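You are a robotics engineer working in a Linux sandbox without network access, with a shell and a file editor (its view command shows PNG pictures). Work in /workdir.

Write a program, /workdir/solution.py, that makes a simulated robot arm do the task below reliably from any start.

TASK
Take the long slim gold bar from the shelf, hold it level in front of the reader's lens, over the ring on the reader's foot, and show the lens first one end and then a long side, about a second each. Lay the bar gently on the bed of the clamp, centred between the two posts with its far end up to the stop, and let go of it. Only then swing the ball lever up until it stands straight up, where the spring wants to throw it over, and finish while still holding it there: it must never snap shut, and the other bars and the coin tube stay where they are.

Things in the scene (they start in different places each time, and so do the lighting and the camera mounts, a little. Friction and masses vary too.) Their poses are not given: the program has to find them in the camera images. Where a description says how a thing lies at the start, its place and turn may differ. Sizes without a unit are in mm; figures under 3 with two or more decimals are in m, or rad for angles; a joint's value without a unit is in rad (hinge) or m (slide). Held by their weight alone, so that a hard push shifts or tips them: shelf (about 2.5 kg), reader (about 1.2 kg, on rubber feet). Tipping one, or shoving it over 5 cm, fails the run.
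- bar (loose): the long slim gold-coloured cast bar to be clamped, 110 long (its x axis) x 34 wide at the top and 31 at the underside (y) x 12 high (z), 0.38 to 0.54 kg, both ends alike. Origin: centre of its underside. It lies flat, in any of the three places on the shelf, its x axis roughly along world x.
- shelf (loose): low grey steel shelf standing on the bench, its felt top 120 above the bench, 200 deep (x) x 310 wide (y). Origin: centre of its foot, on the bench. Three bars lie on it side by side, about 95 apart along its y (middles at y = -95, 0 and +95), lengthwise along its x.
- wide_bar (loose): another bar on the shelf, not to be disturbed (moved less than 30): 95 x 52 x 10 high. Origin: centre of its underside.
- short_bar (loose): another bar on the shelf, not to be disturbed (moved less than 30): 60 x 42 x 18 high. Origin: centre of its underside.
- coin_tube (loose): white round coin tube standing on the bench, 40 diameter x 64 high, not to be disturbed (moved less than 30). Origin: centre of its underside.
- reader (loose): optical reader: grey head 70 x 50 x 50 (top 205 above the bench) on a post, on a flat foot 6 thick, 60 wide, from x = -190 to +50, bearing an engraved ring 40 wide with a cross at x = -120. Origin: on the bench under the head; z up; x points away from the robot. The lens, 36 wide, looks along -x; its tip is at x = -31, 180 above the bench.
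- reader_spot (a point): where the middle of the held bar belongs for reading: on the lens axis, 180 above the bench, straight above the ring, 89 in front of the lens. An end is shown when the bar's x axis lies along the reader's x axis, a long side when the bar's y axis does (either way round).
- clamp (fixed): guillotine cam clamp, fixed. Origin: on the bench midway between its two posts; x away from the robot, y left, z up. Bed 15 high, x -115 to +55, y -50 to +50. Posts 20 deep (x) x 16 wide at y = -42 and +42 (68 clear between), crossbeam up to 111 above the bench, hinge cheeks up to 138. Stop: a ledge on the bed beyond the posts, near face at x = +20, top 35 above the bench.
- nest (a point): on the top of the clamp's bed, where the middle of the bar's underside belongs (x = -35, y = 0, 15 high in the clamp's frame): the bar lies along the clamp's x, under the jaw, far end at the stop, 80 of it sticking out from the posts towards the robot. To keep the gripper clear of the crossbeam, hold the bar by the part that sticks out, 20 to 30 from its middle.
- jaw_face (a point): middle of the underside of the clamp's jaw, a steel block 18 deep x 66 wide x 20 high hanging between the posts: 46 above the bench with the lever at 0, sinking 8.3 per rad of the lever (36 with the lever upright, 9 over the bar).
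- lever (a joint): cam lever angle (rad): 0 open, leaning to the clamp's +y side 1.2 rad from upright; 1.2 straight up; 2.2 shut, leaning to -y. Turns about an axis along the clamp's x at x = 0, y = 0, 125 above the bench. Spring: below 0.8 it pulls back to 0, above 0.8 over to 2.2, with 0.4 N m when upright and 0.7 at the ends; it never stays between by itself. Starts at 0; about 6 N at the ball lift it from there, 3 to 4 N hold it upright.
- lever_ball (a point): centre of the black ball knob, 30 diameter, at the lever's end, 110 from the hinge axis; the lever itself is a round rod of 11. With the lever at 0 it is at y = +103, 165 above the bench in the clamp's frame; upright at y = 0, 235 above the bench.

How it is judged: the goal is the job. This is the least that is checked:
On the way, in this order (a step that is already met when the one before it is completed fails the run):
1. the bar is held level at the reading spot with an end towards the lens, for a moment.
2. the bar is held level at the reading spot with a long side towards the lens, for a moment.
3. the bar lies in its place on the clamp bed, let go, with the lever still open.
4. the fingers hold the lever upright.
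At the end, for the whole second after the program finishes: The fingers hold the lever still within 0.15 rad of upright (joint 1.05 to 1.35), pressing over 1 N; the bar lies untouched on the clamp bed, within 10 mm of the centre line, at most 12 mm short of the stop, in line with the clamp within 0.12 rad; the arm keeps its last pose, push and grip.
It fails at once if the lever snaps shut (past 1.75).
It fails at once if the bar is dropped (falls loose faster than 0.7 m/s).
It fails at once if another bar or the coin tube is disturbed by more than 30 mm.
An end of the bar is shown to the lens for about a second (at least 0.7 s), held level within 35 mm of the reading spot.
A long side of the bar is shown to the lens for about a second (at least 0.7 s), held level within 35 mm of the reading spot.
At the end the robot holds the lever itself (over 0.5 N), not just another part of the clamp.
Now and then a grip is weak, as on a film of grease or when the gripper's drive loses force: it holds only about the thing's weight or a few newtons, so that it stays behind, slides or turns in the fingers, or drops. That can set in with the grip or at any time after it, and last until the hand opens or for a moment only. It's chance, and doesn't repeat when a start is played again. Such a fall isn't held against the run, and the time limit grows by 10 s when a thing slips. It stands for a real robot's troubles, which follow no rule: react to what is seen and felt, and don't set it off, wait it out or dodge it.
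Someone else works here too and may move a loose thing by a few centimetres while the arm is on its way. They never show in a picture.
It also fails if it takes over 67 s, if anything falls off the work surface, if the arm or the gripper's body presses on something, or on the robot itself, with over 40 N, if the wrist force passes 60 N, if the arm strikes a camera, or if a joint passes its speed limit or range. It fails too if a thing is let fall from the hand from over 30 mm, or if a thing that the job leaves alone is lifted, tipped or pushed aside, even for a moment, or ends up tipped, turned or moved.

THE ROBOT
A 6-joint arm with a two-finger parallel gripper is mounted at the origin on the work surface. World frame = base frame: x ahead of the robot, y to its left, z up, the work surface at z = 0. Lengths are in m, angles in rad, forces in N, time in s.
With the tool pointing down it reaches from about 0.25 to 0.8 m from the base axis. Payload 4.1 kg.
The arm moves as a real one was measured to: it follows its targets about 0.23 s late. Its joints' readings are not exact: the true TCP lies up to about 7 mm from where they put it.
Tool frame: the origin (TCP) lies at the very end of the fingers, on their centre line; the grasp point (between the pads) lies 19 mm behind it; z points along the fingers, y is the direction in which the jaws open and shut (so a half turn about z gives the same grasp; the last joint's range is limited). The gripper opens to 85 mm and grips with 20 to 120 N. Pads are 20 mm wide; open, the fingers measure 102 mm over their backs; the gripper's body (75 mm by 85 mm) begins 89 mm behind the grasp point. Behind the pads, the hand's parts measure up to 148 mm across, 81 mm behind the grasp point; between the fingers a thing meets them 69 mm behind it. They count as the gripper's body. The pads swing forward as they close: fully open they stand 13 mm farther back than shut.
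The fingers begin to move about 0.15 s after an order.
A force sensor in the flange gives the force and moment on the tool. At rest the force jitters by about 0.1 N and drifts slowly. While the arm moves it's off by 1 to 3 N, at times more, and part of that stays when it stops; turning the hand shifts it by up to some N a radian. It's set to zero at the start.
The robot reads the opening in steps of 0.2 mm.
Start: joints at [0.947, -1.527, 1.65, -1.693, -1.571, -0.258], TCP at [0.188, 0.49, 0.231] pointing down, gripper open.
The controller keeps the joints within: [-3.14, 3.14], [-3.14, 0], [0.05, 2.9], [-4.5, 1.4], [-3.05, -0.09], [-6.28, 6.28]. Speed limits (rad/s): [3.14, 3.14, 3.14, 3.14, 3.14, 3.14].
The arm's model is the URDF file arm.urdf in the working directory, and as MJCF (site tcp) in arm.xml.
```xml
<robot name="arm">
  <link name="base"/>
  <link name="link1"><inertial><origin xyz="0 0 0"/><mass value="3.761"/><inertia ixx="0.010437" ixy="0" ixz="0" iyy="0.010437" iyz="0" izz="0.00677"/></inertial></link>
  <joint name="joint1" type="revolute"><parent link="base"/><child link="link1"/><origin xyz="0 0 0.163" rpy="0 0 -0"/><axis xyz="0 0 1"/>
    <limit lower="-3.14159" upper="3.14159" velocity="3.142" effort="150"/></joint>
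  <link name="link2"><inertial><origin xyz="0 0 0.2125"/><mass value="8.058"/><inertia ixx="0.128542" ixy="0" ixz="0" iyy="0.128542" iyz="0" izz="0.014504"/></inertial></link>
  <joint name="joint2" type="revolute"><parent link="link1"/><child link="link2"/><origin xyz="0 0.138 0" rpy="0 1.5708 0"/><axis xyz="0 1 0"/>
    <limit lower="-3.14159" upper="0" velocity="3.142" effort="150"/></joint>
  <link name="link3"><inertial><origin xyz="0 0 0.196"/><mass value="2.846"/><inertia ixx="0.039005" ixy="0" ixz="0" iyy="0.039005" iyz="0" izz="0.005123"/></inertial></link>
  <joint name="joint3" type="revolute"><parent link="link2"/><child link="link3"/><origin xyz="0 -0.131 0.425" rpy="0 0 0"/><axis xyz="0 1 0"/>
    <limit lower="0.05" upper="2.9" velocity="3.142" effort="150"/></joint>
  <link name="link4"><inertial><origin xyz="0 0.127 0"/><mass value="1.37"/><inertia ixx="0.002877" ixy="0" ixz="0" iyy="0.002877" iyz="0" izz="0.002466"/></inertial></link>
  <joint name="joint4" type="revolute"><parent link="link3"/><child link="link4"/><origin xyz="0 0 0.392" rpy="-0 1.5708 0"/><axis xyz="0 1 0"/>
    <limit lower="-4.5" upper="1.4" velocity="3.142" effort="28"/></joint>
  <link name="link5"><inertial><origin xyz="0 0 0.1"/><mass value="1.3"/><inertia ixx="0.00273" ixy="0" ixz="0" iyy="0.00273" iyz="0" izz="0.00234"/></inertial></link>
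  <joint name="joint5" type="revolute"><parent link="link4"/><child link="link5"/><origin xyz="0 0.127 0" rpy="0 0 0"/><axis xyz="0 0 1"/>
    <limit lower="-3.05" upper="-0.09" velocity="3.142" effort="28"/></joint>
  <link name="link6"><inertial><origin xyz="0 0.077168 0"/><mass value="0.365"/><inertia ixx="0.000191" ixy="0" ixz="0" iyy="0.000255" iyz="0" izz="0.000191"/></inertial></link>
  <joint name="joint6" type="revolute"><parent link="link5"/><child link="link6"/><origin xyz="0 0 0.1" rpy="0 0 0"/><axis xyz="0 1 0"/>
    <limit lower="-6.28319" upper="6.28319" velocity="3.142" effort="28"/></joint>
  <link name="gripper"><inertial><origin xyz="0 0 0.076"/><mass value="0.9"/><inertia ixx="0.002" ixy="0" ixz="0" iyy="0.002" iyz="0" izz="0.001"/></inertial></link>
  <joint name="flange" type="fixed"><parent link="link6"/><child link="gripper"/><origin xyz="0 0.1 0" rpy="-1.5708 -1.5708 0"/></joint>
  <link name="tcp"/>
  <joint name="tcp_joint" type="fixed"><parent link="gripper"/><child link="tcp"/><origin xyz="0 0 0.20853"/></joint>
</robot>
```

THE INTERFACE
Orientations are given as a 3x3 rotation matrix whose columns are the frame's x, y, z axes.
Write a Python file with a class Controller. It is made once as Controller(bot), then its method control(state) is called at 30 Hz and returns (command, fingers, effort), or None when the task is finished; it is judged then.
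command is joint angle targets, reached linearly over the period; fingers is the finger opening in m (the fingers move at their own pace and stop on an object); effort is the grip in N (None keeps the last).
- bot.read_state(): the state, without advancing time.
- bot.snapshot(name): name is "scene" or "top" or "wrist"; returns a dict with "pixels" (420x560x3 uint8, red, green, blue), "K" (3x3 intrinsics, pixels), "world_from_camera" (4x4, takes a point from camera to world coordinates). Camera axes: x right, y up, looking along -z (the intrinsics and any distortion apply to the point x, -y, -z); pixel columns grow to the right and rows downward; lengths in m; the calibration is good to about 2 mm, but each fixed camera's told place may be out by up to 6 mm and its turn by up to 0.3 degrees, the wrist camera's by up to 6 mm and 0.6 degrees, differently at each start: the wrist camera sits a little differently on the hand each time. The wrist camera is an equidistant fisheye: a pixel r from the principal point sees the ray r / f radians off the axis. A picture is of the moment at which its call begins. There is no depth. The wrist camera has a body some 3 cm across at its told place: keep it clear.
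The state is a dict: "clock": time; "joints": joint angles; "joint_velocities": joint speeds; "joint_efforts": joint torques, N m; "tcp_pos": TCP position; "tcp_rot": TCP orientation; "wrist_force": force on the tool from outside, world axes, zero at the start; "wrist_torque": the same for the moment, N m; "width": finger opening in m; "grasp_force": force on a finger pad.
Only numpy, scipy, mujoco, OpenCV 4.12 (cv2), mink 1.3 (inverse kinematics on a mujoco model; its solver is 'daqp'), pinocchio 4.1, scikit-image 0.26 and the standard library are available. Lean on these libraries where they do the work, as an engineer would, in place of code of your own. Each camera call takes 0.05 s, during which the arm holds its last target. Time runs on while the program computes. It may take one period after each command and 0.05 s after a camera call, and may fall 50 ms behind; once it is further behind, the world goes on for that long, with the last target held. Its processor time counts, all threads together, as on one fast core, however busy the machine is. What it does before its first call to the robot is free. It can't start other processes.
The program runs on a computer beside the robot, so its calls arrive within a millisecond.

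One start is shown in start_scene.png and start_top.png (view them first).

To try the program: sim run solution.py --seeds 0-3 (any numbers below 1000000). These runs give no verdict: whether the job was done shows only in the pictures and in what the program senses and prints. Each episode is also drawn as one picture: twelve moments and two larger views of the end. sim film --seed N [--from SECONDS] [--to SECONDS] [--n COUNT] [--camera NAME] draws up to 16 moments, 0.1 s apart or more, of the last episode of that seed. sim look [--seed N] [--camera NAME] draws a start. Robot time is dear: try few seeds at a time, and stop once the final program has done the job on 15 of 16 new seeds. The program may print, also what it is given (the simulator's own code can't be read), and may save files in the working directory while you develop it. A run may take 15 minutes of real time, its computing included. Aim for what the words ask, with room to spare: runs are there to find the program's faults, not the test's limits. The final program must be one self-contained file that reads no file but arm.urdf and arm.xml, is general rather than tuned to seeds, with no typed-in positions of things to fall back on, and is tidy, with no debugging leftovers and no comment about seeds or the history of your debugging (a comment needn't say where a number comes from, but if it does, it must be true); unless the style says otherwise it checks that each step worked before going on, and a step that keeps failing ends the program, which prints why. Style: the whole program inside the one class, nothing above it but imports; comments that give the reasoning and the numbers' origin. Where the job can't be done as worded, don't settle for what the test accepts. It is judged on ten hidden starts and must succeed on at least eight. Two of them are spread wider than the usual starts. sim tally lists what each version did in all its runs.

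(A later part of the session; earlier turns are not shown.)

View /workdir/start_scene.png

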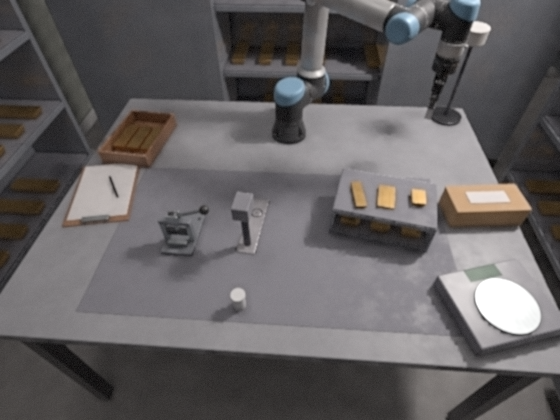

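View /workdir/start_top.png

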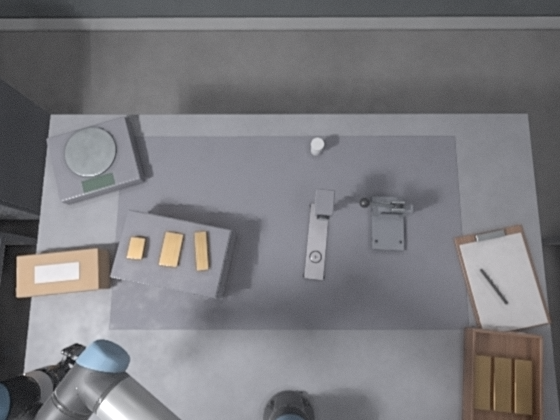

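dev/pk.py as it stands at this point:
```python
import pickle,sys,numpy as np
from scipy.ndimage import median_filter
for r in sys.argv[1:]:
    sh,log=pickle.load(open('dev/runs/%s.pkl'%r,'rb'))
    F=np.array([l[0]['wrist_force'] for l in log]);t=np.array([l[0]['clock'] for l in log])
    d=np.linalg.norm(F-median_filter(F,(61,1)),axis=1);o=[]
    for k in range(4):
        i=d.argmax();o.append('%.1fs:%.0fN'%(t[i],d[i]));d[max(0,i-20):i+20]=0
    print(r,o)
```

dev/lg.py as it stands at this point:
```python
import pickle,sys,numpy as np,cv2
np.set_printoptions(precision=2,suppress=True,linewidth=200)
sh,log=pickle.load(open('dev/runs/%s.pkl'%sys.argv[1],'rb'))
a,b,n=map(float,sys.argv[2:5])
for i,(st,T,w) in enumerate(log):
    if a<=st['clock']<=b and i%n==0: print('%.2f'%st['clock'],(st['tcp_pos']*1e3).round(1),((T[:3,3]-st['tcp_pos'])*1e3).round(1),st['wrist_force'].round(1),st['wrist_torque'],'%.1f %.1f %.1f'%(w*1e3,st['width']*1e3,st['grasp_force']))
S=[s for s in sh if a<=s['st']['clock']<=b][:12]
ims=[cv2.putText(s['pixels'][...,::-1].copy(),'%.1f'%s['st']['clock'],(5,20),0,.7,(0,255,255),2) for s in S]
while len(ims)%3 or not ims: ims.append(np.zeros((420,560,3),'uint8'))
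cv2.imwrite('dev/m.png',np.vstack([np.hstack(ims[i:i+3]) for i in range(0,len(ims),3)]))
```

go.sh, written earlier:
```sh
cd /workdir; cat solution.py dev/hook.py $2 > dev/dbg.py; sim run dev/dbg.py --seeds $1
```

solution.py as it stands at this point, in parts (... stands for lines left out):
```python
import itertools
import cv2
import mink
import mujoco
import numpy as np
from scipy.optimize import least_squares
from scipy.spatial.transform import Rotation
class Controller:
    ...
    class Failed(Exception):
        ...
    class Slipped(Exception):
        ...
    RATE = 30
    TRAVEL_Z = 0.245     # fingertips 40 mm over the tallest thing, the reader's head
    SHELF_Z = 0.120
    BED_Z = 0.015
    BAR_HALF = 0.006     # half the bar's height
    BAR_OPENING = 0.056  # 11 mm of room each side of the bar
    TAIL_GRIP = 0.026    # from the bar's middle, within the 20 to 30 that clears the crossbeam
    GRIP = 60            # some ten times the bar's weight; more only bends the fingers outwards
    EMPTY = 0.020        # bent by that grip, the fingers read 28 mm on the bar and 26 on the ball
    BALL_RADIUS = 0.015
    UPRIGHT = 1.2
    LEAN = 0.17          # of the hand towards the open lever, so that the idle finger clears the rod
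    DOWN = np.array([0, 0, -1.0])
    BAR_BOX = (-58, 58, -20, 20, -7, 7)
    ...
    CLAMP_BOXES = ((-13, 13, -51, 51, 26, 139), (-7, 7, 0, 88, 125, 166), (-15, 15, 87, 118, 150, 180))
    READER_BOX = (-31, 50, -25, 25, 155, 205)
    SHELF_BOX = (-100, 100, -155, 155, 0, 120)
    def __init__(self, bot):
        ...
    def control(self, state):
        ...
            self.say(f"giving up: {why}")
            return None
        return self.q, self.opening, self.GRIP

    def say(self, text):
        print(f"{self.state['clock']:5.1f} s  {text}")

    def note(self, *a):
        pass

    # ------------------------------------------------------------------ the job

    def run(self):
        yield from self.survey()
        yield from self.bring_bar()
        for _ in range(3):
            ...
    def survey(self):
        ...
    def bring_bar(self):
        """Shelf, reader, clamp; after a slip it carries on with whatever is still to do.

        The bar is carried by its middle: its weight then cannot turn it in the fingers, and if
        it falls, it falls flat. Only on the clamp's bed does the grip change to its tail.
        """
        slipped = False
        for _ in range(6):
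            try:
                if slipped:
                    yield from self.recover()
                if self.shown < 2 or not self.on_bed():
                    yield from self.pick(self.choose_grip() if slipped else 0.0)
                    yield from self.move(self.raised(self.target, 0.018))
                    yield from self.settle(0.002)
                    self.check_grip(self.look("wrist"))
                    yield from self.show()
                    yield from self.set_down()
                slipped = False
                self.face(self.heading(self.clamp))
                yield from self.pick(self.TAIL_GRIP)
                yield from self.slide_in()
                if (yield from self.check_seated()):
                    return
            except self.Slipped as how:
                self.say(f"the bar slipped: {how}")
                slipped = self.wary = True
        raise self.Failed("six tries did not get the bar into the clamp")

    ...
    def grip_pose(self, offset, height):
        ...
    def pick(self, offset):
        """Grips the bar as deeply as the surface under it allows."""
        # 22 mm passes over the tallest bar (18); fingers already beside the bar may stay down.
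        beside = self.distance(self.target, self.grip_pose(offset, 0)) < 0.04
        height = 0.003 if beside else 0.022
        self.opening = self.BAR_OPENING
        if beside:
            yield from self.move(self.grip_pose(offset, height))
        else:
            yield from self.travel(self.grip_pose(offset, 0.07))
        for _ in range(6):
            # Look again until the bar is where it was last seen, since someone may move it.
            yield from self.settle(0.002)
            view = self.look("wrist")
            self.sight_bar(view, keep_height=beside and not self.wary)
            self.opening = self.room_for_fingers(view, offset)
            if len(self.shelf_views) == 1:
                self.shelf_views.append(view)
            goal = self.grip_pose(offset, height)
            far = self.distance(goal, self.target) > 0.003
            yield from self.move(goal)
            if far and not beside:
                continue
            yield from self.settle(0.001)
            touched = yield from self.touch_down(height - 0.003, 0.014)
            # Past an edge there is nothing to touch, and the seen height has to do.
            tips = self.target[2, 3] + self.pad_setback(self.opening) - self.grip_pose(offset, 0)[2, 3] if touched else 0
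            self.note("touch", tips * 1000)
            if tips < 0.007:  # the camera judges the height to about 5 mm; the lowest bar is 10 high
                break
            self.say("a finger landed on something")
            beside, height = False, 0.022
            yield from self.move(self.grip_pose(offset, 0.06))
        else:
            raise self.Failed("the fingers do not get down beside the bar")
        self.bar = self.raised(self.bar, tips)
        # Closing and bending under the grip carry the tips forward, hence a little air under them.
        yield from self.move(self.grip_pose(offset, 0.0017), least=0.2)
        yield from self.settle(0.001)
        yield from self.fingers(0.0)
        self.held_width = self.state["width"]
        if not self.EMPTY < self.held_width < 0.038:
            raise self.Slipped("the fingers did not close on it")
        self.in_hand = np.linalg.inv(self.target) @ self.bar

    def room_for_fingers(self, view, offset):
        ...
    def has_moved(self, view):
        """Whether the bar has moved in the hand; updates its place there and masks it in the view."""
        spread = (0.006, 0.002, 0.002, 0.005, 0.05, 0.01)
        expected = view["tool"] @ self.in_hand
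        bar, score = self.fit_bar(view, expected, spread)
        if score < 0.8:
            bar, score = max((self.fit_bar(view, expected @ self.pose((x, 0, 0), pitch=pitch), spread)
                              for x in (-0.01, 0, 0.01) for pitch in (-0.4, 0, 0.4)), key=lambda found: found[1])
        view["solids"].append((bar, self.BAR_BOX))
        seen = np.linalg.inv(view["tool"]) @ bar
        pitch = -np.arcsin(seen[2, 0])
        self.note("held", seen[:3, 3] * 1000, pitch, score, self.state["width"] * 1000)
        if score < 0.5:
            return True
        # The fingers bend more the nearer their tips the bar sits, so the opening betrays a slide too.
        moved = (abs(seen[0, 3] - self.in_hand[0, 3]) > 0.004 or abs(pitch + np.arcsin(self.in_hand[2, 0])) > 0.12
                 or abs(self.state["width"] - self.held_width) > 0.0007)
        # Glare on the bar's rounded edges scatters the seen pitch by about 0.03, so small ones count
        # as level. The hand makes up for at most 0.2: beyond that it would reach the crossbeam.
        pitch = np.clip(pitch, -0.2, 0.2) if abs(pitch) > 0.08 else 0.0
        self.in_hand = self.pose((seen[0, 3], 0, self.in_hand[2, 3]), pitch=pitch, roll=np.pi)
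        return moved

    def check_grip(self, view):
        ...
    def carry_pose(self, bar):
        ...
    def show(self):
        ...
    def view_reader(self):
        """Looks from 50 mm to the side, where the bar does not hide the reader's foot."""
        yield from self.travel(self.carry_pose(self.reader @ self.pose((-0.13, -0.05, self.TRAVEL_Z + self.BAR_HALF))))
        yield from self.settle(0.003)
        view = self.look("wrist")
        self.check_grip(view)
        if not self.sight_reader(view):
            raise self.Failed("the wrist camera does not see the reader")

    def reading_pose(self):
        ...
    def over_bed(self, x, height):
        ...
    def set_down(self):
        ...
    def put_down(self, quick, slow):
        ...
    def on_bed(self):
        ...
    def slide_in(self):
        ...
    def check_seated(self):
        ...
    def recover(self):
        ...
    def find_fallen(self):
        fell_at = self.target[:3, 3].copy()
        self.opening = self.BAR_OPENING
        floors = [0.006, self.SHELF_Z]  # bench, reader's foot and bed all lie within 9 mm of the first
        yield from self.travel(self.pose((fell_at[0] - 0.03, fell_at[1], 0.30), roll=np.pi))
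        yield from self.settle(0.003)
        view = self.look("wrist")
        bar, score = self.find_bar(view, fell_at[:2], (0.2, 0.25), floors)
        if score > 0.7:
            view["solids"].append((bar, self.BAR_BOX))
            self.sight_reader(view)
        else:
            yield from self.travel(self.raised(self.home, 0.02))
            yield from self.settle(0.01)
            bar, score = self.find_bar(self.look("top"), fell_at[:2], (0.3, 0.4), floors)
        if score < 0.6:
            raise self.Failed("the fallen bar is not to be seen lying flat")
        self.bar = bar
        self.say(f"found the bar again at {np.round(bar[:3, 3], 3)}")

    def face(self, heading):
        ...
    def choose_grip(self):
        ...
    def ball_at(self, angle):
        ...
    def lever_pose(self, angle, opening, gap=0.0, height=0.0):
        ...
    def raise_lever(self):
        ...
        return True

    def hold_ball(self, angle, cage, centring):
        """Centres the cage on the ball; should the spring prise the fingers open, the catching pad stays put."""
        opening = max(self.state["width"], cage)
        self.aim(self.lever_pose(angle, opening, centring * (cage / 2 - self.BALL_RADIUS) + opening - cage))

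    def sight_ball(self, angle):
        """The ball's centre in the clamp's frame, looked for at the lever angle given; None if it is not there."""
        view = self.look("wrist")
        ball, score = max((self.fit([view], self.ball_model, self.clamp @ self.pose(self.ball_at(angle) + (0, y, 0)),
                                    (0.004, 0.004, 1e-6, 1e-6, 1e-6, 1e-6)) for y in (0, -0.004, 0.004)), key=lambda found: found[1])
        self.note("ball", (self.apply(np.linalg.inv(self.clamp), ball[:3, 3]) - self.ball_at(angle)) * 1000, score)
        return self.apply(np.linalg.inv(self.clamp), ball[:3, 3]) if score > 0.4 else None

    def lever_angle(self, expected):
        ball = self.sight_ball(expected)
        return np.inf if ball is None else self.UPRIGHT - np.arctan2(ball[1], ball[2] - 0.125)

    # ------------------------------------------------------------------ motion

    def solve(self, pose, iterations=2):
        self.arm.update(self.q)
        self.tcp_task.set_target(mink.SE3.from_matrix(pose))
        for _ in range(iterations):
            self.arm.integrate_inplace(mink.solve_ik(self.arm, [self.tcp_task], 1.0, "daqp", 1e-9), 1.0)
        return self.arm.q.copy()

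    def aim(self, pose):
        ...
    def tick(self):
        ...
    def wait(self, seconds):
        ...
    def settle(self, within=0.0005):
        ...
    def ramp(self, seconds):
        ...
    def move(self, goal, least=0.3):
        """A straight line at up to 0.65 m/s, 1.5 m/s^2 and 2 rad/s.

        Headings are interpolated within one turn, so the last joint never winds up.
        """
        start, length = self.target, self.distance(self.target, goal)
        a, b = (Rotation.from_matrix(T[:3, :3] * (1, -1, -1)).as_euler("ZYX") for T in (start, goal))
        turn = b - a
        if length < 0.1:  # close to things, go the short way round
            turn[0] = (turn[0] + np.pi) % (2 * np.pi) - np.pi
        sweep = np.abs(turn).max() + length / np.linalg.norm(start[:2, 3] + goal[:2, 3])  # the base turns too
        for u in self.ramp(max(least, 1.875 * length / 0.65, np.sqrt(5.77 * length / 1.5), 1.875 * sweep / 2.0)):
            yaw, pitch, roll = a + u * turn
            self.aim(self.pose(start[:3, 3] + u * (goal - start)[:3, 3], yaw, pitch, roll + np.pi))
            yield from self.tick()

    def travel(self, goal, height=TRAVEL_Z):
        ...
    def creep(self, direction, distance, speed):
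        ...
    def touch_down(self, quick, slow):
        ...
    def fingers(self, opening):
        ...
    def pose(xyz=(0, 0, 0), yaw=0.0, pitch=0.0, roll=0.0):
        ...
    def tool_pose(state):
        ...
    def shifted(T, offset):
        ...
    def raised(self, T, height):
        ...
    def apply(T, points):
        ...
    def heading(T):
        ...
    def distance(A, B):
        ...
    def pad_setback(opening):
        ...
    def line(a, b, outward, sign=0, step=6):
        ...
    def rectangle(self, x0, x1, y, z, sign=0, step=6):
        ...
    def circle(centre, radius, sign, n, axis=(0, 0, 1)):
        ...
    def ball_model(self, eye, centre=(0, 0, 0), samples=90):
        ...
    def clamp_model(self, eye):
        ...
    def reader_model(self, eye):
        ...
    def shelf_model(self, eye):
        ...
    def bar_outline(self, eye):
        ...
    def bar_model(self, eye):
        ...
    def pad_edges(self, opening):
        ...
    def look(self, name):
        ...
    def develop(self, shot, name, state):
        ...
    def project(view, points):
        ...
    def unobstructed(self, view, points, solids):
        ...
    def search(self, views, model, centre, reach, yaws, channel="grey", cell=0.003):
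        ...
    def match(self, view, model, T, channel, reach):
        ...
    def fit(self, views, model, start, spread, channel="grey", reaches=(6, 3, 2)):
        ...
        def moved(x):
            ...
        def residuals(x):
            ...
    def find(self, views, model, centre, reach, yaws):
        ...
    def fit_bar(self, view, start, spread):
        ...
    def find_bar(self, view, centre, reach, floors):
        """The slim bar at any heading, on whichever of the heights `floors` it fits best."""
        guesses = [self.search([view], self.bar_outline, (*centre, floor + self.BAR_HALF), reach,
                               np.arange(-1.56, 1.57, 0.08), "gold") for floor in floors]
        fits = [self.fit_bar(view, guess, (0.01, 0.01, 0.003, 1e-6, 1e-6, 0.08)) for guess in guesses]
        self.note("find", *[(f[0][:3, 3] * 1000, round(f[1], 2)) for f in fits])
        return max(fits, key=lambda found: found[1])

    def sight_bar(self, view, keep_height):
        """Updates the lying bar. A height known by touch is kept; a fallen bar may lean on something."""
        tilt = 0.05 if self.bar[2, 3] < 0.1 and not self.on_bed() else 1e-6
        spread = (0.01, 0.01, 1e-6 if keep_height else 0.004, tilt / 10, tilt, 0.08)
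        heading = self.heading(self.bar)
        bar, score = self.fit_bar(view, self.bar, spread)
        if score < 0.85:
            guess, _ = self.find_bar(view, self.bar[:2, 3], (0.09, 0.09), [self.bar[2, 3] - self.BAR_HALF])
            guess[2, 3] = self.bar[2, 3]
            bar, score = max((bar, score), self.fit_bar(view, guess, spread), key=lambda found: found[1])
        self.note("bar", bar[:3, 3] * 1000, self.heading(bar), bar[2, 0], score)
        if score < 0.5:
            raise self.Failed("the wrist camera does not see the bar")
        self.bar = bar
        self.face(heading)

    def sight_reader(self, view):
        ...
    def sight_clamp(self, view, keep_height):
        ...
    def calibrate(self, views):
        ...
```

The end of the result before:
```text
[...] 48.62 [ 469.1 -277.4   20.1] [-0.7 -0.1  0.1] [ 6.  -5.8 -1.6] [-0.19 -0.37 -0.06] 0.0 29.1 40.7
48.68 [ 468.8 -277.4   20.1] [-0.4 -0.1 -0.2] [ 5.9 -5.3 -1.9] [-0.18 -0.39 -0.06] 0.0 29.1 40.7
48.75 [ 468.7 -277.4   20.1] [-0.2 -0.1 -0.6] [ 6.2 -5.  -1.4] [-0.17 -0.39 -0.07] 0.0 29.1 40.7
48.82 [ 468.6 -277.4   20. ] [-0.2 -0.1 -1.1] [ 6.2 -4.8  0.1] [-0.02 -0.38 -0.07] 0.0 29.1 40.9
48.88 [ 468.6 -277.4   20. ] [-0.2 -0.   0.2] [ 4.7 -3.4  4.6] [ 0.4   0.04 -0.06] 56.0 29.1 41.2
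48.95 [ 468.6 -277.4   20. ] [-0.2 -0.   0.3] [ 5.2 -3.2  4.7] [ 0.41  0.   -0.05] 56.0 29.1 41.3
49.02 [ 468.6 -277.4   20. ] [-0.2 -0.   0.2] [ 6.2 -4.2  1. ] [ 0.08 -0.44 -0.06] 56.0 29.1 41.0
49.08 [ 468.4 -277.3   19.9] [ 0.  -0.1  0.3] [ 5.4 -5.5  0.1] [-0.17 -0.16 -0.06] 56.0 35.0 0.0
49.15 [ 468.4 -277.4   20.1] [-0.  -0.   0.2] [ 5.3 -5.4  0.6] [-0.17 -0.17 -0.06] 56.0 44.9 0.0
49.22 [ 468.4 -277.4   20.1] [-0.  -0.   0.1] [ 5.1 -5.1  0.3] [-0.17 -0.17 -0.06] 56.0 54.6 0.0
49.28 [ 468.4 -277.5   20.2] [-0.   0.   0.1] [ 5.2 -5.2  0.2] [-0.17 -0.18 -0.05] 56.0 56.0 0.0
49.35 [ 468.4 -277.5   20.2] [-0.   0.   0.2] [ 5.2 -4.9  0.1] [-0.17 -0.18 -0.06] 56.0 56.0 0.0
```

```bash
cd /workdir; python - <<'E'
import re
s=open('solution.py').read()
def rep(a,b):
    global s
    assert s.count(a)==1,a
    s=s.replace(a,b)
rep("(0.01, 0.01, 0.003, 1e-6, 1e-6, 0.08)) for guess","(0.01, 0.01, 1e-6, 1e-6, 1e-6, 0.08)) for guess")
rep("self.touch_down(height - 0.003, 0.014)","self.touch_down(height - 0.003, 0.018)")
rep("tilt = 0.05 if self.bar[2, 3] < 0.1 and not self.on_bed() else 1e-6","tilt = 0.05 if self.wary and not self.on_bed() else 1e-6")
rep('''        # Glare on the bar's rounded edges scatters the seen pitch by about 0.03, so small ones count
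        # as level. The hand makes up for at most 0.2: beyond that it would reach the crossbeam.
        pitch = np.clip(pitch, -0.2, 0.2) if abs(pitch) > 0.08 else 0.0
''','''        # Glare on the bar's rounded edges scatters the seen pitch by about 0.03, so only a clear one after
        # a slip is believed. The hand makes up for at most 0.2: beyond that it would reach the crossbeam.
        pitch = np.clip(pitch, -0.2, 0.2) if abs(pitch) > 0.08 and (moved or self.wary) else 0.0
''')
rep('''        """A straight line at up to 0.65 m/s, 1.5 m/s^2 and 2 rad/s.

        Headings are interpolated within one turn, so the last joint never winds up.
        """
''','''        """A straight line at up to 0.65 m/s, 1.5 m/s^2 and 2 rad/s."""
''')
rep('''        turn = b - a
        if length < 0.1:  # close to things, go the short way round
            turn[0] = (turn[0] + np.pi) % (2 * np.pi) - np.pi
''','''        turn = b - a
        # Small turns go the short way round, large ones the way that keeps the last joint from winding up
        # (with the hand pointing down, its unwrapped heading is joint 1 less joint 6).
        short = (turn[0] + np.pi) % (2 * np.pi) - np.pi
        wound = 2 * np.pi * round((self.q[0] - self.q[5] - a[0]) / (2 * np.pi))
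        turn[0] = short if abs(short) < 0.5 else turn[0] - wound
''')
rep('''        yield from self.settle(0.001)
        seen = self.sight_ball(0)
        if seen is None:
            raise self.Failed("the wrist camera does not see the lever's ball")
        self.clamp = self.clamp @ self.pose(seen - self.ball_at(0))
''','''        yield from self.settle(0.003)
''')
a=s.index('    def sight_ball');b=s.index('    # ------------------------------------------------------------------ motion')
s=s[:a]+'''    def lever_angle(self, expected):
        """The lever's angle by the ball's outline in the wrist camera; infinite if it is not near `expected`."""
        view, spread = self.look("wrist"), (0.004, 0.004, 1e-6, 1e-6, 1e-6, 1e-6)
        starts = [self.clamp @ self.pose(self.ball_at(expected + step)) for step in (0, -0.04, 0.04)]
        ball, score = max((self.fit([view], self.ball_model, start, spread) for start in starts), key=lambda found: found[1])
        _, y, z = self.apply(np.linalg.inv(self.clamp), ball[:3, 3])
        return self.UPRIGHT - np.arctan2(y, z - 0.125) if score > 0.4 else np.inf

'''+s[b:]
rep('''        for _ in range(6):
            spot =''','''        for _ in range(8):
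            spot =''')
rep('''    def note(self, *a):
        pass

''','')
s=re.sub(r' *self\.note\(.*\n','',s)
open('solution.py','w').write(s)
E
cat >> dev/hook.py <<'E'
    def fit(self, views, model, *a, **k):
        T, sc = super().fit(views, model, *a, **k)
        self._fits = getattr(self,'_fits',{}); n=getattr(model,'__name__','pads')[:5]
        self._fits.setdefault(n,{}); t=round(self.state['clock'],1); self._fits[n][t]=max(self._fits[n].get(t,0),round(float(sc),2))
        return T, sc
    def run(self):
        try: yield from super().run()
        finally: print({n:(min(v.values()),min(v,key=v.get)) for n,v in self._fits.items()})
E
bash dev/go.sh 100-111 | grep -v drawn
```

```text
seed 100: ran (43.23 s, 0.69 s of it while the program computed)
  peaks (forces smoothed over 0.04 s; joint_speed as a share of its limit): {'wrist_N': 10.82, 'joint_speed': 0.6}
  printed:
     14.3 s  showed an end
     16.9 s  showed a long side
     31.7 s  the bar lies 0.1 mm short of the stop, 0.1 mm off centre, turned 0.001 rad
     41.9 s  holding the lever at 1.21 rad, with 62 N on a pad
    {'clamp': (0.9, 31.7), 'reade': (0.7, 12.7), 'bar_m': (0.98, 3.3), 'pads': (0.95, 1.2), 'ball_': (0.97, 39.2)}
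    dev/runs/215181723.pkl
seed 101: ran (42.58 s, 0.73 s of it while the program computed)
  peaks (forces smoothed over 0.04 s; joint_speed as a share of its limit): {'wrist_N': 23.0, 'joint_speed': 0.6}
  printed:
     14.6 s  showed an end
     17.2 s  showed a long side
     31.1 s  the bar lies -0.4 mm short of the stop, -0.3 mm off centre, turned -0.003 rad
     41.2 s  holding the lever at 1.21 rad, with 61 N on a pad
    {'clamp': (0.85, 31.1), 'reade': (0.6, 17.2), 'bar_m': (0.87, 3.6), 'pads': (0.96, 1.1), 'ball_': (1.0, 38.6)}
    dev/runs/215168765.pkl
seed 102: ran (43.68 s, 0.67 s of it while the program computed)
  peaks (forces smoothed over 0.04 s; joint_speed as a share of its limit): {'wrist_N': 15.63, 'joint_speed': 0.6}; upsets: ['reader was moved 26 mm at 12.2 s']
  printed:
     13.5 s  the reader has been moved
     15.9 s  showed an end
     18.5 s  showed a long side
     32.3 s  the bar lies -0.2 mm short of the stop, -1.3 mm off centre, turned -0.001 rad
     42.3 s  holding the lever at 1.21 rad, with 62 N on a pad
    {'clamp': (0.79, 32.3), 'reade': (0.61, 18.5), 'bar_m': (0.98, 12.3), 'pads': (0.96, 1.1), 'ball_': (0.95, 39.7)}
    dev/runs/215171321.pkl
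seed 103: ran (43.78 s, 0.74 s of it while the program computed)
  peaks (forces smoothed over 0.04 s; joint_speed as a share of its limit): {'wrist_N': 23.73, 'joint_speed': 0.59}; upsets: ['reader was moved 18 mm at 12.3 s']
  printed:
     13.5 s  the reader has been moved
     15.9 s  showed an end
     18.5 s  showed a long side
     32.3 s  the bar lies 0.4 mm short of the stop, -0.5 mm off centre, turned -0.007 rad
     42.4 s  holding the lever at 1.21 rad, with 61 N on a pad
    {'clamp': (0.83, 32.3), 'reade': (0.59, 12.3), 'bar_m': (0.98, 11.7), 'pads': (0.91, 1.2), 'ball_': (0.98, 42.4)}
    dev/runs/215172226.pkl
seed 104: ran (42.9 s, 0.7 s of it while the program computed)
  peaks (forces smoothed over 0.04 s; joint_speed as a share of its limit): {'wrist_N': 14.38, 'joint_speed': 0.6}
  printed:
     14.2 s  showed an end
     16.8 s  showed a long side
     31.4 s  the bar lies -0.2 mm short of the stop, 0.4 mm off centre, turned -0.004 rad
     41.5 s  holding the lever at 1.21 rad, with 62 N on a pad
    {'clamp': (0.69, 31.4), 'reade': (0.56, 14.2), 'bar_m': (0.98, 3.4), 'pads': (0.98, 1.2), 'ball_': (1.0, 38.9)}
    dev/runs/215219048.pkl
seed 105: ran (41.78 s, 0.69 s of it while the program computed)
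  peaks (forces smoothed over 0.04 s; joint_speed as a share of its limit): {'wrist_N': 12.85, 'joint_speed': 0.6}
  printed:
     13.6 s  showed an end
     16.2 s  showed a long side
     30.4 s  the bar lies -0.2 mm short of the stop, -0.8 mm off centre, turned 0.004 rad
     40.4 s  holding the lever at 1.21 rad, with 62 N on a pad
    {'clamp': (0.87, 30.4), 'reade': (0.63, 12.0), 'bar_m': (0.96, 16.2), 'pads': (0.87, 1.1), 'ball_': (1.0, 37.8)}
    dev/runs/215225413.pkl
seed 106: ran (46.06 s, 0.76 s of it while the program computed)
  peaks (forces smoothed over 0.04 s; joint_speed as a share of its limit): {'wrist_N': 13.44, 'joint_speed': 0.52}
  printed:
     16.3 s  showed an end
     19.6 s  showed a long side
     34.5 s  the bar lies 0.3 mm short of the stop, 0.7 mm off centre, turned -0.003 rad
     44.7 s  holding the lever at 1.21 rad, with 62 N on a pad
    {'clamp': (0.85, 0.1), 'reade': (0.59, 14.8), 'bar_m': (0.93, 3.8), 'pads': (0.84, 1.1), 'ball_': (1.0, 42.1)}
    dev/runs/215226511.pkl
seed 107: ran (41.43 s, 0.74 s of it while the program computed)
  peaks (forces smoothed over 0.04 s; joint_speed as a share of its limit): {'wrist_N': 19.08, 'joint_speed': 0.6}
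  printed:
     13.5 s  showed an end
     16.1 s  showed a long side
     29.9 s  the bar lies -0.3 mm short of the stop, 0.2 mm off centre, turned -0.001 rad
     40.1 s  holding the lever at 1.21 rad, with 61 N on a pad
    {'clamp': (0.82, 29.9), 'reade': (0.48, 16.1), 'bar_m': (0.98, 13.5), 'pads': (0.93, 1.2), 'ball_': (1.0, 37.4)}
    dev/runs/215228249.pkl
seed 108: ran (41.18 s, 0.72 s of it while the program computed)
  peaks (forces smoothed over 0.04 s; joint_speed as a share of its limit): {'wrist_N': 14.6, 'joint_speed': 0.6}; upsets: ['reader was moved 27 mm at 4.3 s']
  printed:
     13.5 s  showed an end
     16.1 s  showed a long side
     29.7 s  the bar lies 0.3 mm short of the stop, -0.5 mm off centre, turned -0.003 rad
     39.8 s  holding the lever at 1.21 rad, with 62 N on a pad
    {'clamp': (0.9, 0.1), 'reade': (0.65, 13.5), 'bar_m': (0.98, 0.1), 'pads': (0.91, 1.1), 'ball_': (0.99, 37.2)}
    dev/runs/215264888.pkl
seed 109: ran (42.98 s, 0.66 s of it while the program computed)
  peaks (forces smoothed over 0.04 s; joint_speed as a share of its limit): {'wrist_N': 14.26, 'joint_speed': 0.6}
  printed:
     14.2 s  showed an end
     16.8 s  showed a long side
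     31.5 s  the bar lies -0.3 mm short of the stop, -1.0 mm off centre, turned 0.003 rad
     41.6 s  holding the lever at 1.21 rad, with 62 N on a pad
    {'clamp': (0.56, 31.5), 'reade': (0.55, 14.2), 'bar_m': (0.92, 3.7), 'pads': (0.87, 1.1), 'ball_': (0.96, 41.6)}
    dev/runs/215272324.pkl
seed 110: ran (52.75 s, 0.73 s of it while the program computed)
  peaks (forces smoothed over 0.04 s; joint_speed as a share of its limit): {'wrist_N': 14.85, 'joint_speed': 0.6}
  printed:
      9.5 s  the bar slipped: the fingers are empty
     10.9 s  found the bar again at [0.53 0.36 0.13]
     23.4 s  showed an end
     26.0 s  showed a long side
     41.2 s  the bar lies 0.1 mm short of the stop, -0.1 mm off centre, turned 0.001 rad
     51.4 s  holding the lever at 1.21 rad, with 62 N on a pad
    {'clamp': (0.75, 41.2), 'reade': (0.64, 23.4), 'bar_m': (0.96, 18.5), 'pads': (0.97, 1.1), 'ball_': (0.98, 51.4)}
    dev/runs/215287819.pkl
seed 111: ran (42.33 s, 0.65 s of it while the program computed)
  peaks (forces smoothed over 0.04 s; joint_speed as a share of its limit): {'wrist_N': 12.12, 'joint_speed': 0.6}
  printed:
     14.6 s  showed an end
     17.2 s  showed a long side
     30.8 s  the bar lies 0.1 mm short of the stop, -0.3 mm off centre, turned -0.001 rad
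     41.0 s  holding the lever at 1.21 rad, with 62 N on a pad
    {'clamp': (0.85, 30.8), 'reade': (0.61, 14.6), 'bar_m': (0.88, 3.3), 'pads': (0.88, 1.1), 'ball_': (1.0, 38.3)}
    dev/runs/215277022.pkl
12 run
```

```bash
cd /workdir; python dev/pk.py 215168765 215172226; cat > dev/f1.py <<'E'

Base2 = Controller
class Controller(Base2):
    n = 0
    def check_grip(self, view):
        self.n += 1
        super().check_grip(view)
        if self.n in (1, 6): raise self.Slipped("TEST")
    def raise_lever(self):
        yield
        return True
E
cat > dev/f2.py <<'E'

Base2 = Controller
class Controller(Base2):
    n = 0; k = 0; m = 0
    def check_grip(self, view):
        self.n += 1
        if self.n == 1:
            self.bad = True
            raise self.Slipped("TEST")
        super().check_grip(view)
    def recover(self):
        yield from super().recover()
        yield from self.find_fallen()
    def find_bar(self, view, c, reach, floors):
        b, s = super().find_bar(view, c, reach, floors)
        return b, (0 if reach == (0.2, 0.25) else s)
    def show(self):
        self.shown = 2
        yield
    def lever_angle(self, e):
        self.k += 1
        return np.inf if self.k == 1 else super().lever_angle(e)
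E
bash dev/go.sh 7 dev/f1.py; bash dev/go.sh 9 dev/f2.py; sim film --seed 104 --from 12.4 --to 17.2 --n 12 --camera scene
```

```text
215168765 ['25.4s:27N', '26.1s:25N', '9.2s:16N', '22.4s:11N']
215172226 ['26.4s:28N', '27.1s:24N', '8.9s:21N', '8.1s:13N']
seed 7: ran (63.28 s, 0.86 s of it while the program computed)
  peaks (forces smoothed over 0.04 s; joint_speed as a share of its limit): {'wrist_N': 17.51, 'joint_speed': 0.6}
  printed:
      9.2 s  the bar slipped: TEST
     14.9 s  the bar slipped: the fingers are empty
     16.4 s  found the bar again at [0.52 0.39 0.13]
     29.8 s  the bar slipped: TEST
     44.0 s  showed an end
     46.6 s  showed a long side
     61.9 s  the bar lies 0.5 mm short of the stop, -1.7 mm off centre, turned 0.002 rad
    {'clamp': (0.78, 61.9), 'reade': (0.57, 44.0), 'bar_m': (0.98, 25.6), 'pads': (0.94, 1.1)}
    dev/runs/215370052.pkl
seed 7 drawn, picture: /workdir/pics/film_36_7.png
1 run
seed 9: ran (59.84 s, 1.01 s of it while the program computed)
  peaks (forces smoothed over 0.04 s; joint_speed as a share of its limit): {'wrist_N': 15.14, 'joint_speed': 0.38}
  printed:
      9.7 s  the bar slipped: TEST
     15.6 s  found the bar again at [0.49 0.28 0.13]
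     40.8 s  the bar lies -0.5 mm short of the stop, -0.2 mm off centre, turned -0.003 rad
     49.4 s  the lever did not come up
     58.5 s  holding the lever at 1.21 rad, with 62 N on a pad
    {'clamp': (0.8, 40.8), 'reade': (0.79, 0.1), 'bar_m': (0.96, 3.4), 'pads': (0.84, 1.2), 'ball_': (1.0, 55.8)}
    dev/runs/215427767.pkl
seed 9 drawn, picture: /workdir/pics/film_37_9.png
1 run
picture: /workdir/pics/part_0_104.png
```

View /workdir/pics/part_0_104.png

```bash
cd /workdir; python dev/lg.py 215370052 12.6 15 3;  python dev/lg.py 215172226 24.8 27.6 2
```

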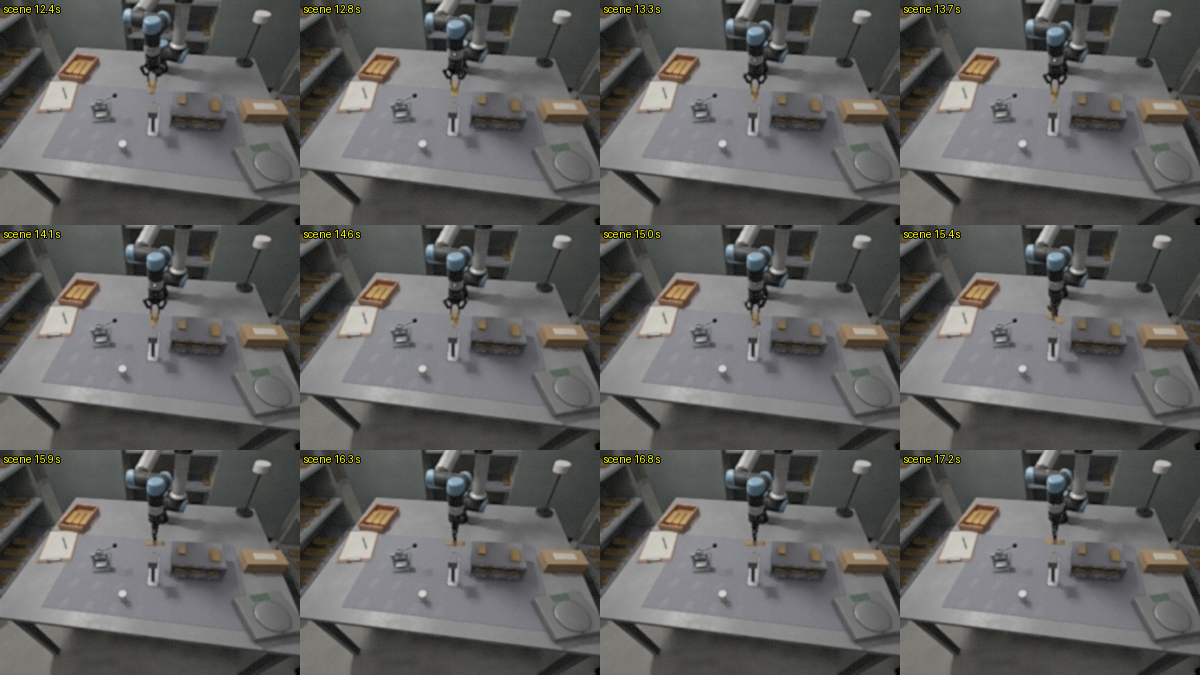

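```text
12.68 [516.9 389.9 120.2] [-0.1 -0.1 -1.1] [-0.5 -2.8  0.1] [-0.07  0.01 -0.04] 56.0 56.0 0.0
12.78 [516.9 389.9 119.8] [-0.1 -0.  -1.4] [-0.7 -2.8  0.4] [-0.07  0.01 -0.04] 56.0 56.0 0.0
12.88 [516.8 389.9 119.4] [-0.  -0.  -1.6] [-0.9 -3.   0.7] [-0.07  0.01 -0.03] 56.0 56.0 0.0
12.98 [516.8 389.9 118.8] [-0.  -0.  -1.7] [-0.9 -2.9  0.3] [-0.07  0.02 -0.03] 56.0 56.0 0.0
13.08 [516.8 389.9 118.1] [ 0.  -0.  -1.8] [-1.  -3.1  0.6] [-0.07  0.03 -0.03] 56.0 56.0 0.0
13.18 [516.8 389.9 117.5] [-0.  -0.  -1.8] [-1.1 -3.2  0.6] [-0.07  0.02 -0.03] 56.0 56.0 0.0
13.28 [516.8 389.9 116.8] [-0.  -0.  -1.8] [-0.7 -3.3  0.4] [-0.08  0.02 -0.04] 56.0 56.0 0.0
13.38 [516.8 389.9 116.1] [ 0.   0.  -1.8] [-1.1 -3.6  0.1] [-0.07  0.02 -0.04] 56.0 56.0 0.0
13.48 [516.8 389.9 115.4] [-0.  -0.  -1.8] [-1.1 -3.6  0.3] [-0.08  0.02 -0.03] 56.0 56.0 0.0
13.58 [516.9 389.9 114.9] [-0.1 -0.   0.5] [-2.4 -4.2  6.2] [-0.44  0.61 -0.08] 56.0 56.0 2.9
13.68 [516.9 389.9 114.9] [-0.1 -0.   5. ] [-2.5 -4.1  4.8] [-0.42  0.54 -0.08] 56.0 56.0 2.3
13.78 [516.8 389.8 115.7] [0.  0.  5.4] [-1.  -3.6 -0.2] [-0.08  0.03 -0.03] 56.0 56.0 0.0
13.88 [516.8 389.9 118. ] [-0.  -0.   3.1] [-1.2 -3.3 -0. ] [-0.08  0.03 -0.04] 56.0 56.0 0.0
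13.98 [516.8 389.9 119.7] [-0.  -0.   1.5] [-0.9 -3.3 -0.4] [-0.07  0.02 -0.04] 56.0 56.0 0.0
14.08 [516.8 389.9 120.5] [-0.  -0.   0.6] [-0.9 -3.3 -0.5] [-0.08  0.03 -0.04] 0.0 56.0 0.0
14.18 [516.8 389.9 120.9] [-0.  -0.   0.3] [-1.  -3.7 -0.1] [-0.09  0.03 -0.05] 0.0 56.0 0.0
14.28 [516.8 389.9 121. ] [-0.  -0.   0.1] [-1.2 -3.3 -0.5] [-0.08  0.04 -0.04] 0.0 45.1 0.0
14.38 [516.9 390.  121.2] [-0.1 -0.1 -0.1] [-5.3 -5.1 12.8] [-0.65  1.35 -0.03] 0.0 30.5 26.9
14.48 [517.  390.  121.8] [-0.2 -0.2 -0.6] [-2.2 -3.6  5.7] [-0.13  0.36 -0.04] 0.0 27.9 61.3
14.58 [517.  390.  121.8] [-0.2 -0.2  3.2] [-2.1 -3.7  5.7] [-0.11  0.32 -0.02] 0.0 27.9 61.3
14.68 [516.9 389.9 122. ] [-0.1 -0.1 13.4] [-0.6 -3.3 -3.4] [ 0.01 -0.15 -0.04] 0.0 27.9 60.5
14.78 [516.6 389.8 124.9] [ 0.2  0.1 14.2] [-1.4 -3.2 -3. ] [ 0.    0.   -0.04] 0.0 29.9 32.2
14.88 [516.7 389.8 130.8] [0.1 0.1 8.3] [ -4.5 -10.4   4. ] [-2.91  1.3  -0.04] 0.0 28.7 7.5
14.98 [516.9 389.9 135.3] [-0.1 -0.   4.9] [-1.1 -4.1  0.2] [-0.08  0.03 -0.04] 56.0 4.6 0.0
24.82 [ 380.4 -218.4   18.3] [ 0.6  0.3 -0. ] [-2.2 -1.9 -0.1] [-0.06  0.09 -0.08] 56.0 56.0 0.0
24.89 [ 380.5 -218.4   18.3] [ 0.5  0.2 -0.5] [-2.  -2.  -0.4] [-0.07  0.08 -0.08] 56.0 56.0 0.0
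24.96 [ 380.7 -218.3   18.3] [ 0.3  0.2 -0.9] [-1.8 -1.9 -0.1] [-0.07  0.08 -0.08] 56.0 56.0 0.0
25.02 [ 380.8 -218.2   18.2] [ 0.2  0.1 -1.3] [-1.9 -2.2 -0.2] [-0.07  0.08 -0.08] 56.0 56.0 0.0
25.09 [ 380.9 -218.2   17.9] [ 0.1  0.1 -1.5] [-2.1 -1.8 -0.1] [-0.07  0.08 -0.08] 56.0 56.0 0.0
25.16 [ 380.9 -218.2   17.6] [ 0.1  0.  -1.6] [-1.9 -2.1  0.2] [-0.07  0.08 -0.08] 56.0 56.0 0.0
25.23 [ 381.  -218.2   17.2] [ 0.   0.  -1.7] [-1.9 -2.4  0.2] [-0.07  0.08 -0.08] 56.0 56.0 0.0
25.29 [ 381.  -218.1   16.8] [ 0.   0.  -1.7] [-2.1 -1.9 -0. ] [-0.06  0.08 -0.07] 56.0 56.0 0.0
25.36 [ 381.  -218.1   16.4] [ 0.   0.  -1.8] [-1.8 -1.6  0.2] [-0.06  0.08 -0.08] 56.0 56.0 0.0
25.43 [ 381.  -218.1   15.9] [ 0.   0.  -1.8] [-2.1 -1.9  0.3] [-0.06  0.09 -0.08] 56.0 56.0 0.0
25.49 [ 381.  -218.1   15.5] [ 0.   0.  -1.8] [-1.6 -1.9 -0.1] [-0.06  0.08 -0.09] 56.0 56.0 0.0
25.56 [ 381.  -218.1   15. ] [ 0.  -0.  -1.8] [-1.6 -1.5  0.2] [-0.05  0.09 -0.08] 56.0 56.0 0.0
25.62 [ 381.  -218.1   14.5] [ 0.  -0.  -1.8] [-2.  -1.3  0.1] [-0.04  0.08 -0.07] 56.0 56.0 0.0
25.69 [ 381.  -218.1   14.1] [-0.   0.  -1.8] [-1.9 -1.8 -0.2] [-0.04  0.09 -0.08] 56.0 56.0 0.0
25.76 [ 381.  -218.1   13.6] [-0.  -0.  -1.8] [-1.9 -1.4 -0.2] [-0.06  0.08 -0.07] 56.0 56.0 0.0
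25.82 [ 381.  -218.1   13.1] [-0.   0.  -1.8] [-1.9 -1.6  0.2] [-0.06  0.08 -0.08] 56.0 56.0 0.0
25.89 [ 381.  -218.1   12.7] [-0.   0.  -1.8] [-1.7 -1.6 -0.2] [-0.05  0.09 -0.07] 56.0 56.0 0.0
25.96 [ 381.  -218.1   12.2] [-0.   0.  -1.8] [-2.1 -1.3  0.1] [-0.05  0.09 -0.08] 56.0 56.0 0.0
26.02 [ 381.  -218.1   11.7] [-0.   0.  -1.8] [-2.  -1.3 -0.1] [-0.05  0.08 -0.08] 56.0 56.0 0.0
26.09 [ 381.  -218.1   11.3] [-0.   0.  -1.8] [-2.3 -1.5 -0.2] [-0.06  0.09 -0.08] 56.0 56.0 0.0
26.16 [ 381.  -218.1   10.8] [-0.  -0.  -1.8] [-1.9 -1.1  0.2] [-0.05  0.08 -0.07] 56.0 56.0 0.0
26.23 [ 381.  -218.1   10.3] [-0.   0.  -1.8] [-1.7 -1.4  0.2] [-0.06  0.08 -0.07] 56.0 56.0 0.0
26.29 [ 381.  -218.2    9.9] [-0.   0.1  0.2] [-5.4  1.7 11.4] [ 0.78  1.17 -0.07] 56.0 56.0 5.8
26.36 [ 381.  -218.3    9.8] [-0.1  0.1  1.5] [-11.    6.1  25.2] [ 2.27  2.76 -0.06] 56.0 56.0 12.6
26.43 [ 381.  -218.2    9.9] [-0.   0.1  4.9] [-7.5  3.3 14.9] [ 1.43  1.81 -0.08] 56.0 56.0 7.4
26.49 [ 381.  -218.1   10.2] [ 0.  -0.   5.9] [-1.8 -1.2 -0.3] [-0.05  0.08 -0.07] 56.0 56.0 0.0
26.56 [ 381.  -218.1   11.4] [ 0.  -0.   4.7] [-2.  -1.8 -0.2] [-0.06  0.09 -0.09] 56.0 56.0 0.0
26.62 [ 381.  -218.1   13. ] [-0.   0.   3.1] [-2.1 -1.   0. ] [-0.06  0.09 -0.08] 56.0 56.0 0.0
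26.69 [ 381.  -218.2   14.2] [-0.   0.   1.9] [-2.2 -0.8 -0.9] [-0.03  0.09 -0.08] 56.0 56.0 0.0
26.76 [ 381.  -218.2   15. ] [-0.   0.   1.1] [-2.1 -1.3 -0.4] [-0.04  0.1  -0.09] 56.0 56.0 0.0
26.82 [ 381.  -218.1   15.4] [-0.   0.   0.7] [-2.3 -1.8 -0.8] [-0.05  0.09 -0.09] 0.0 56.0 0.0
26.89 [ 381.  -218.1   15.7] [-0.   0.   0.4] [-1.6 -1.8 -0.7] [-0.04  0.1  -0.09] 0.0 56.0 0.0
26.96 [ 381.  -218.1   15.9] [-0.   0.   0.2] [-2.3 -1.5 -0.8] [-0.05  0.09 -0.09] 0.0 54.6 0.0
27.02 [ 381.  -218.1   16. ] [-0.   0.   0.1] [-2.3 -1.6 -0.8] [-0.04  0.1  -0.09] 0.0 45.1 0.0
27.09 [ 381.  -218.1   16. ] [-0.   0.   0.1] [-2.1 -1.5 -0.7] [-0.03  0.1  -0.09] 0.0 35.0 0.0
27.16 [ 381.4 -218.6   16.7] [-0.4  0.5 -0.6] [-3.  -0.4 10.5] [ 0.32  0.49 -0.07] 0.0 27.9 59.8
27.23 [ 381.4 -218.6   16.7] [-0.4  0.5 -0.6] [-3.3 -0.7 10.1] [ 0.2   0.42 -0.05] 0.0 27.9 59.8
27.29 [ 381.4 -218.6   16.7] [-0.4  0.4 -0.3] [-3.2 -1.3  9.9] [ 0.17  0.39 -0.05] 0.0 27.9 59.8
27.36 [ 381.4 -218.6   16.7] [-0.4  0.3  1. ] [-2.7 -1.1  9.7] [ 0.13  0.33 -0.06] 0.0 27.9 59.8
27.43 [ 381.4 -218.6   16.7] [-0.4  0.   2.5] [-0.9 -2.5  3.4] [-0.3  -0.25 -0.09] 0.0 27.9 59.3
27.49 [ 381.1 -218.4   16.8] [-0.1 -0.3  3.2] [-2.  -1.6 -3. ] [-0.1   0.06 -0.09] 0.0 27.9 59.6
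27.56 [ 380.8 -218.2   17.3] [ 0.1 -0.5  2.8] [-2.7 -1.3 -4.4] [-0.03  0.15 -0.09] 0.0 27.9 59.6
```

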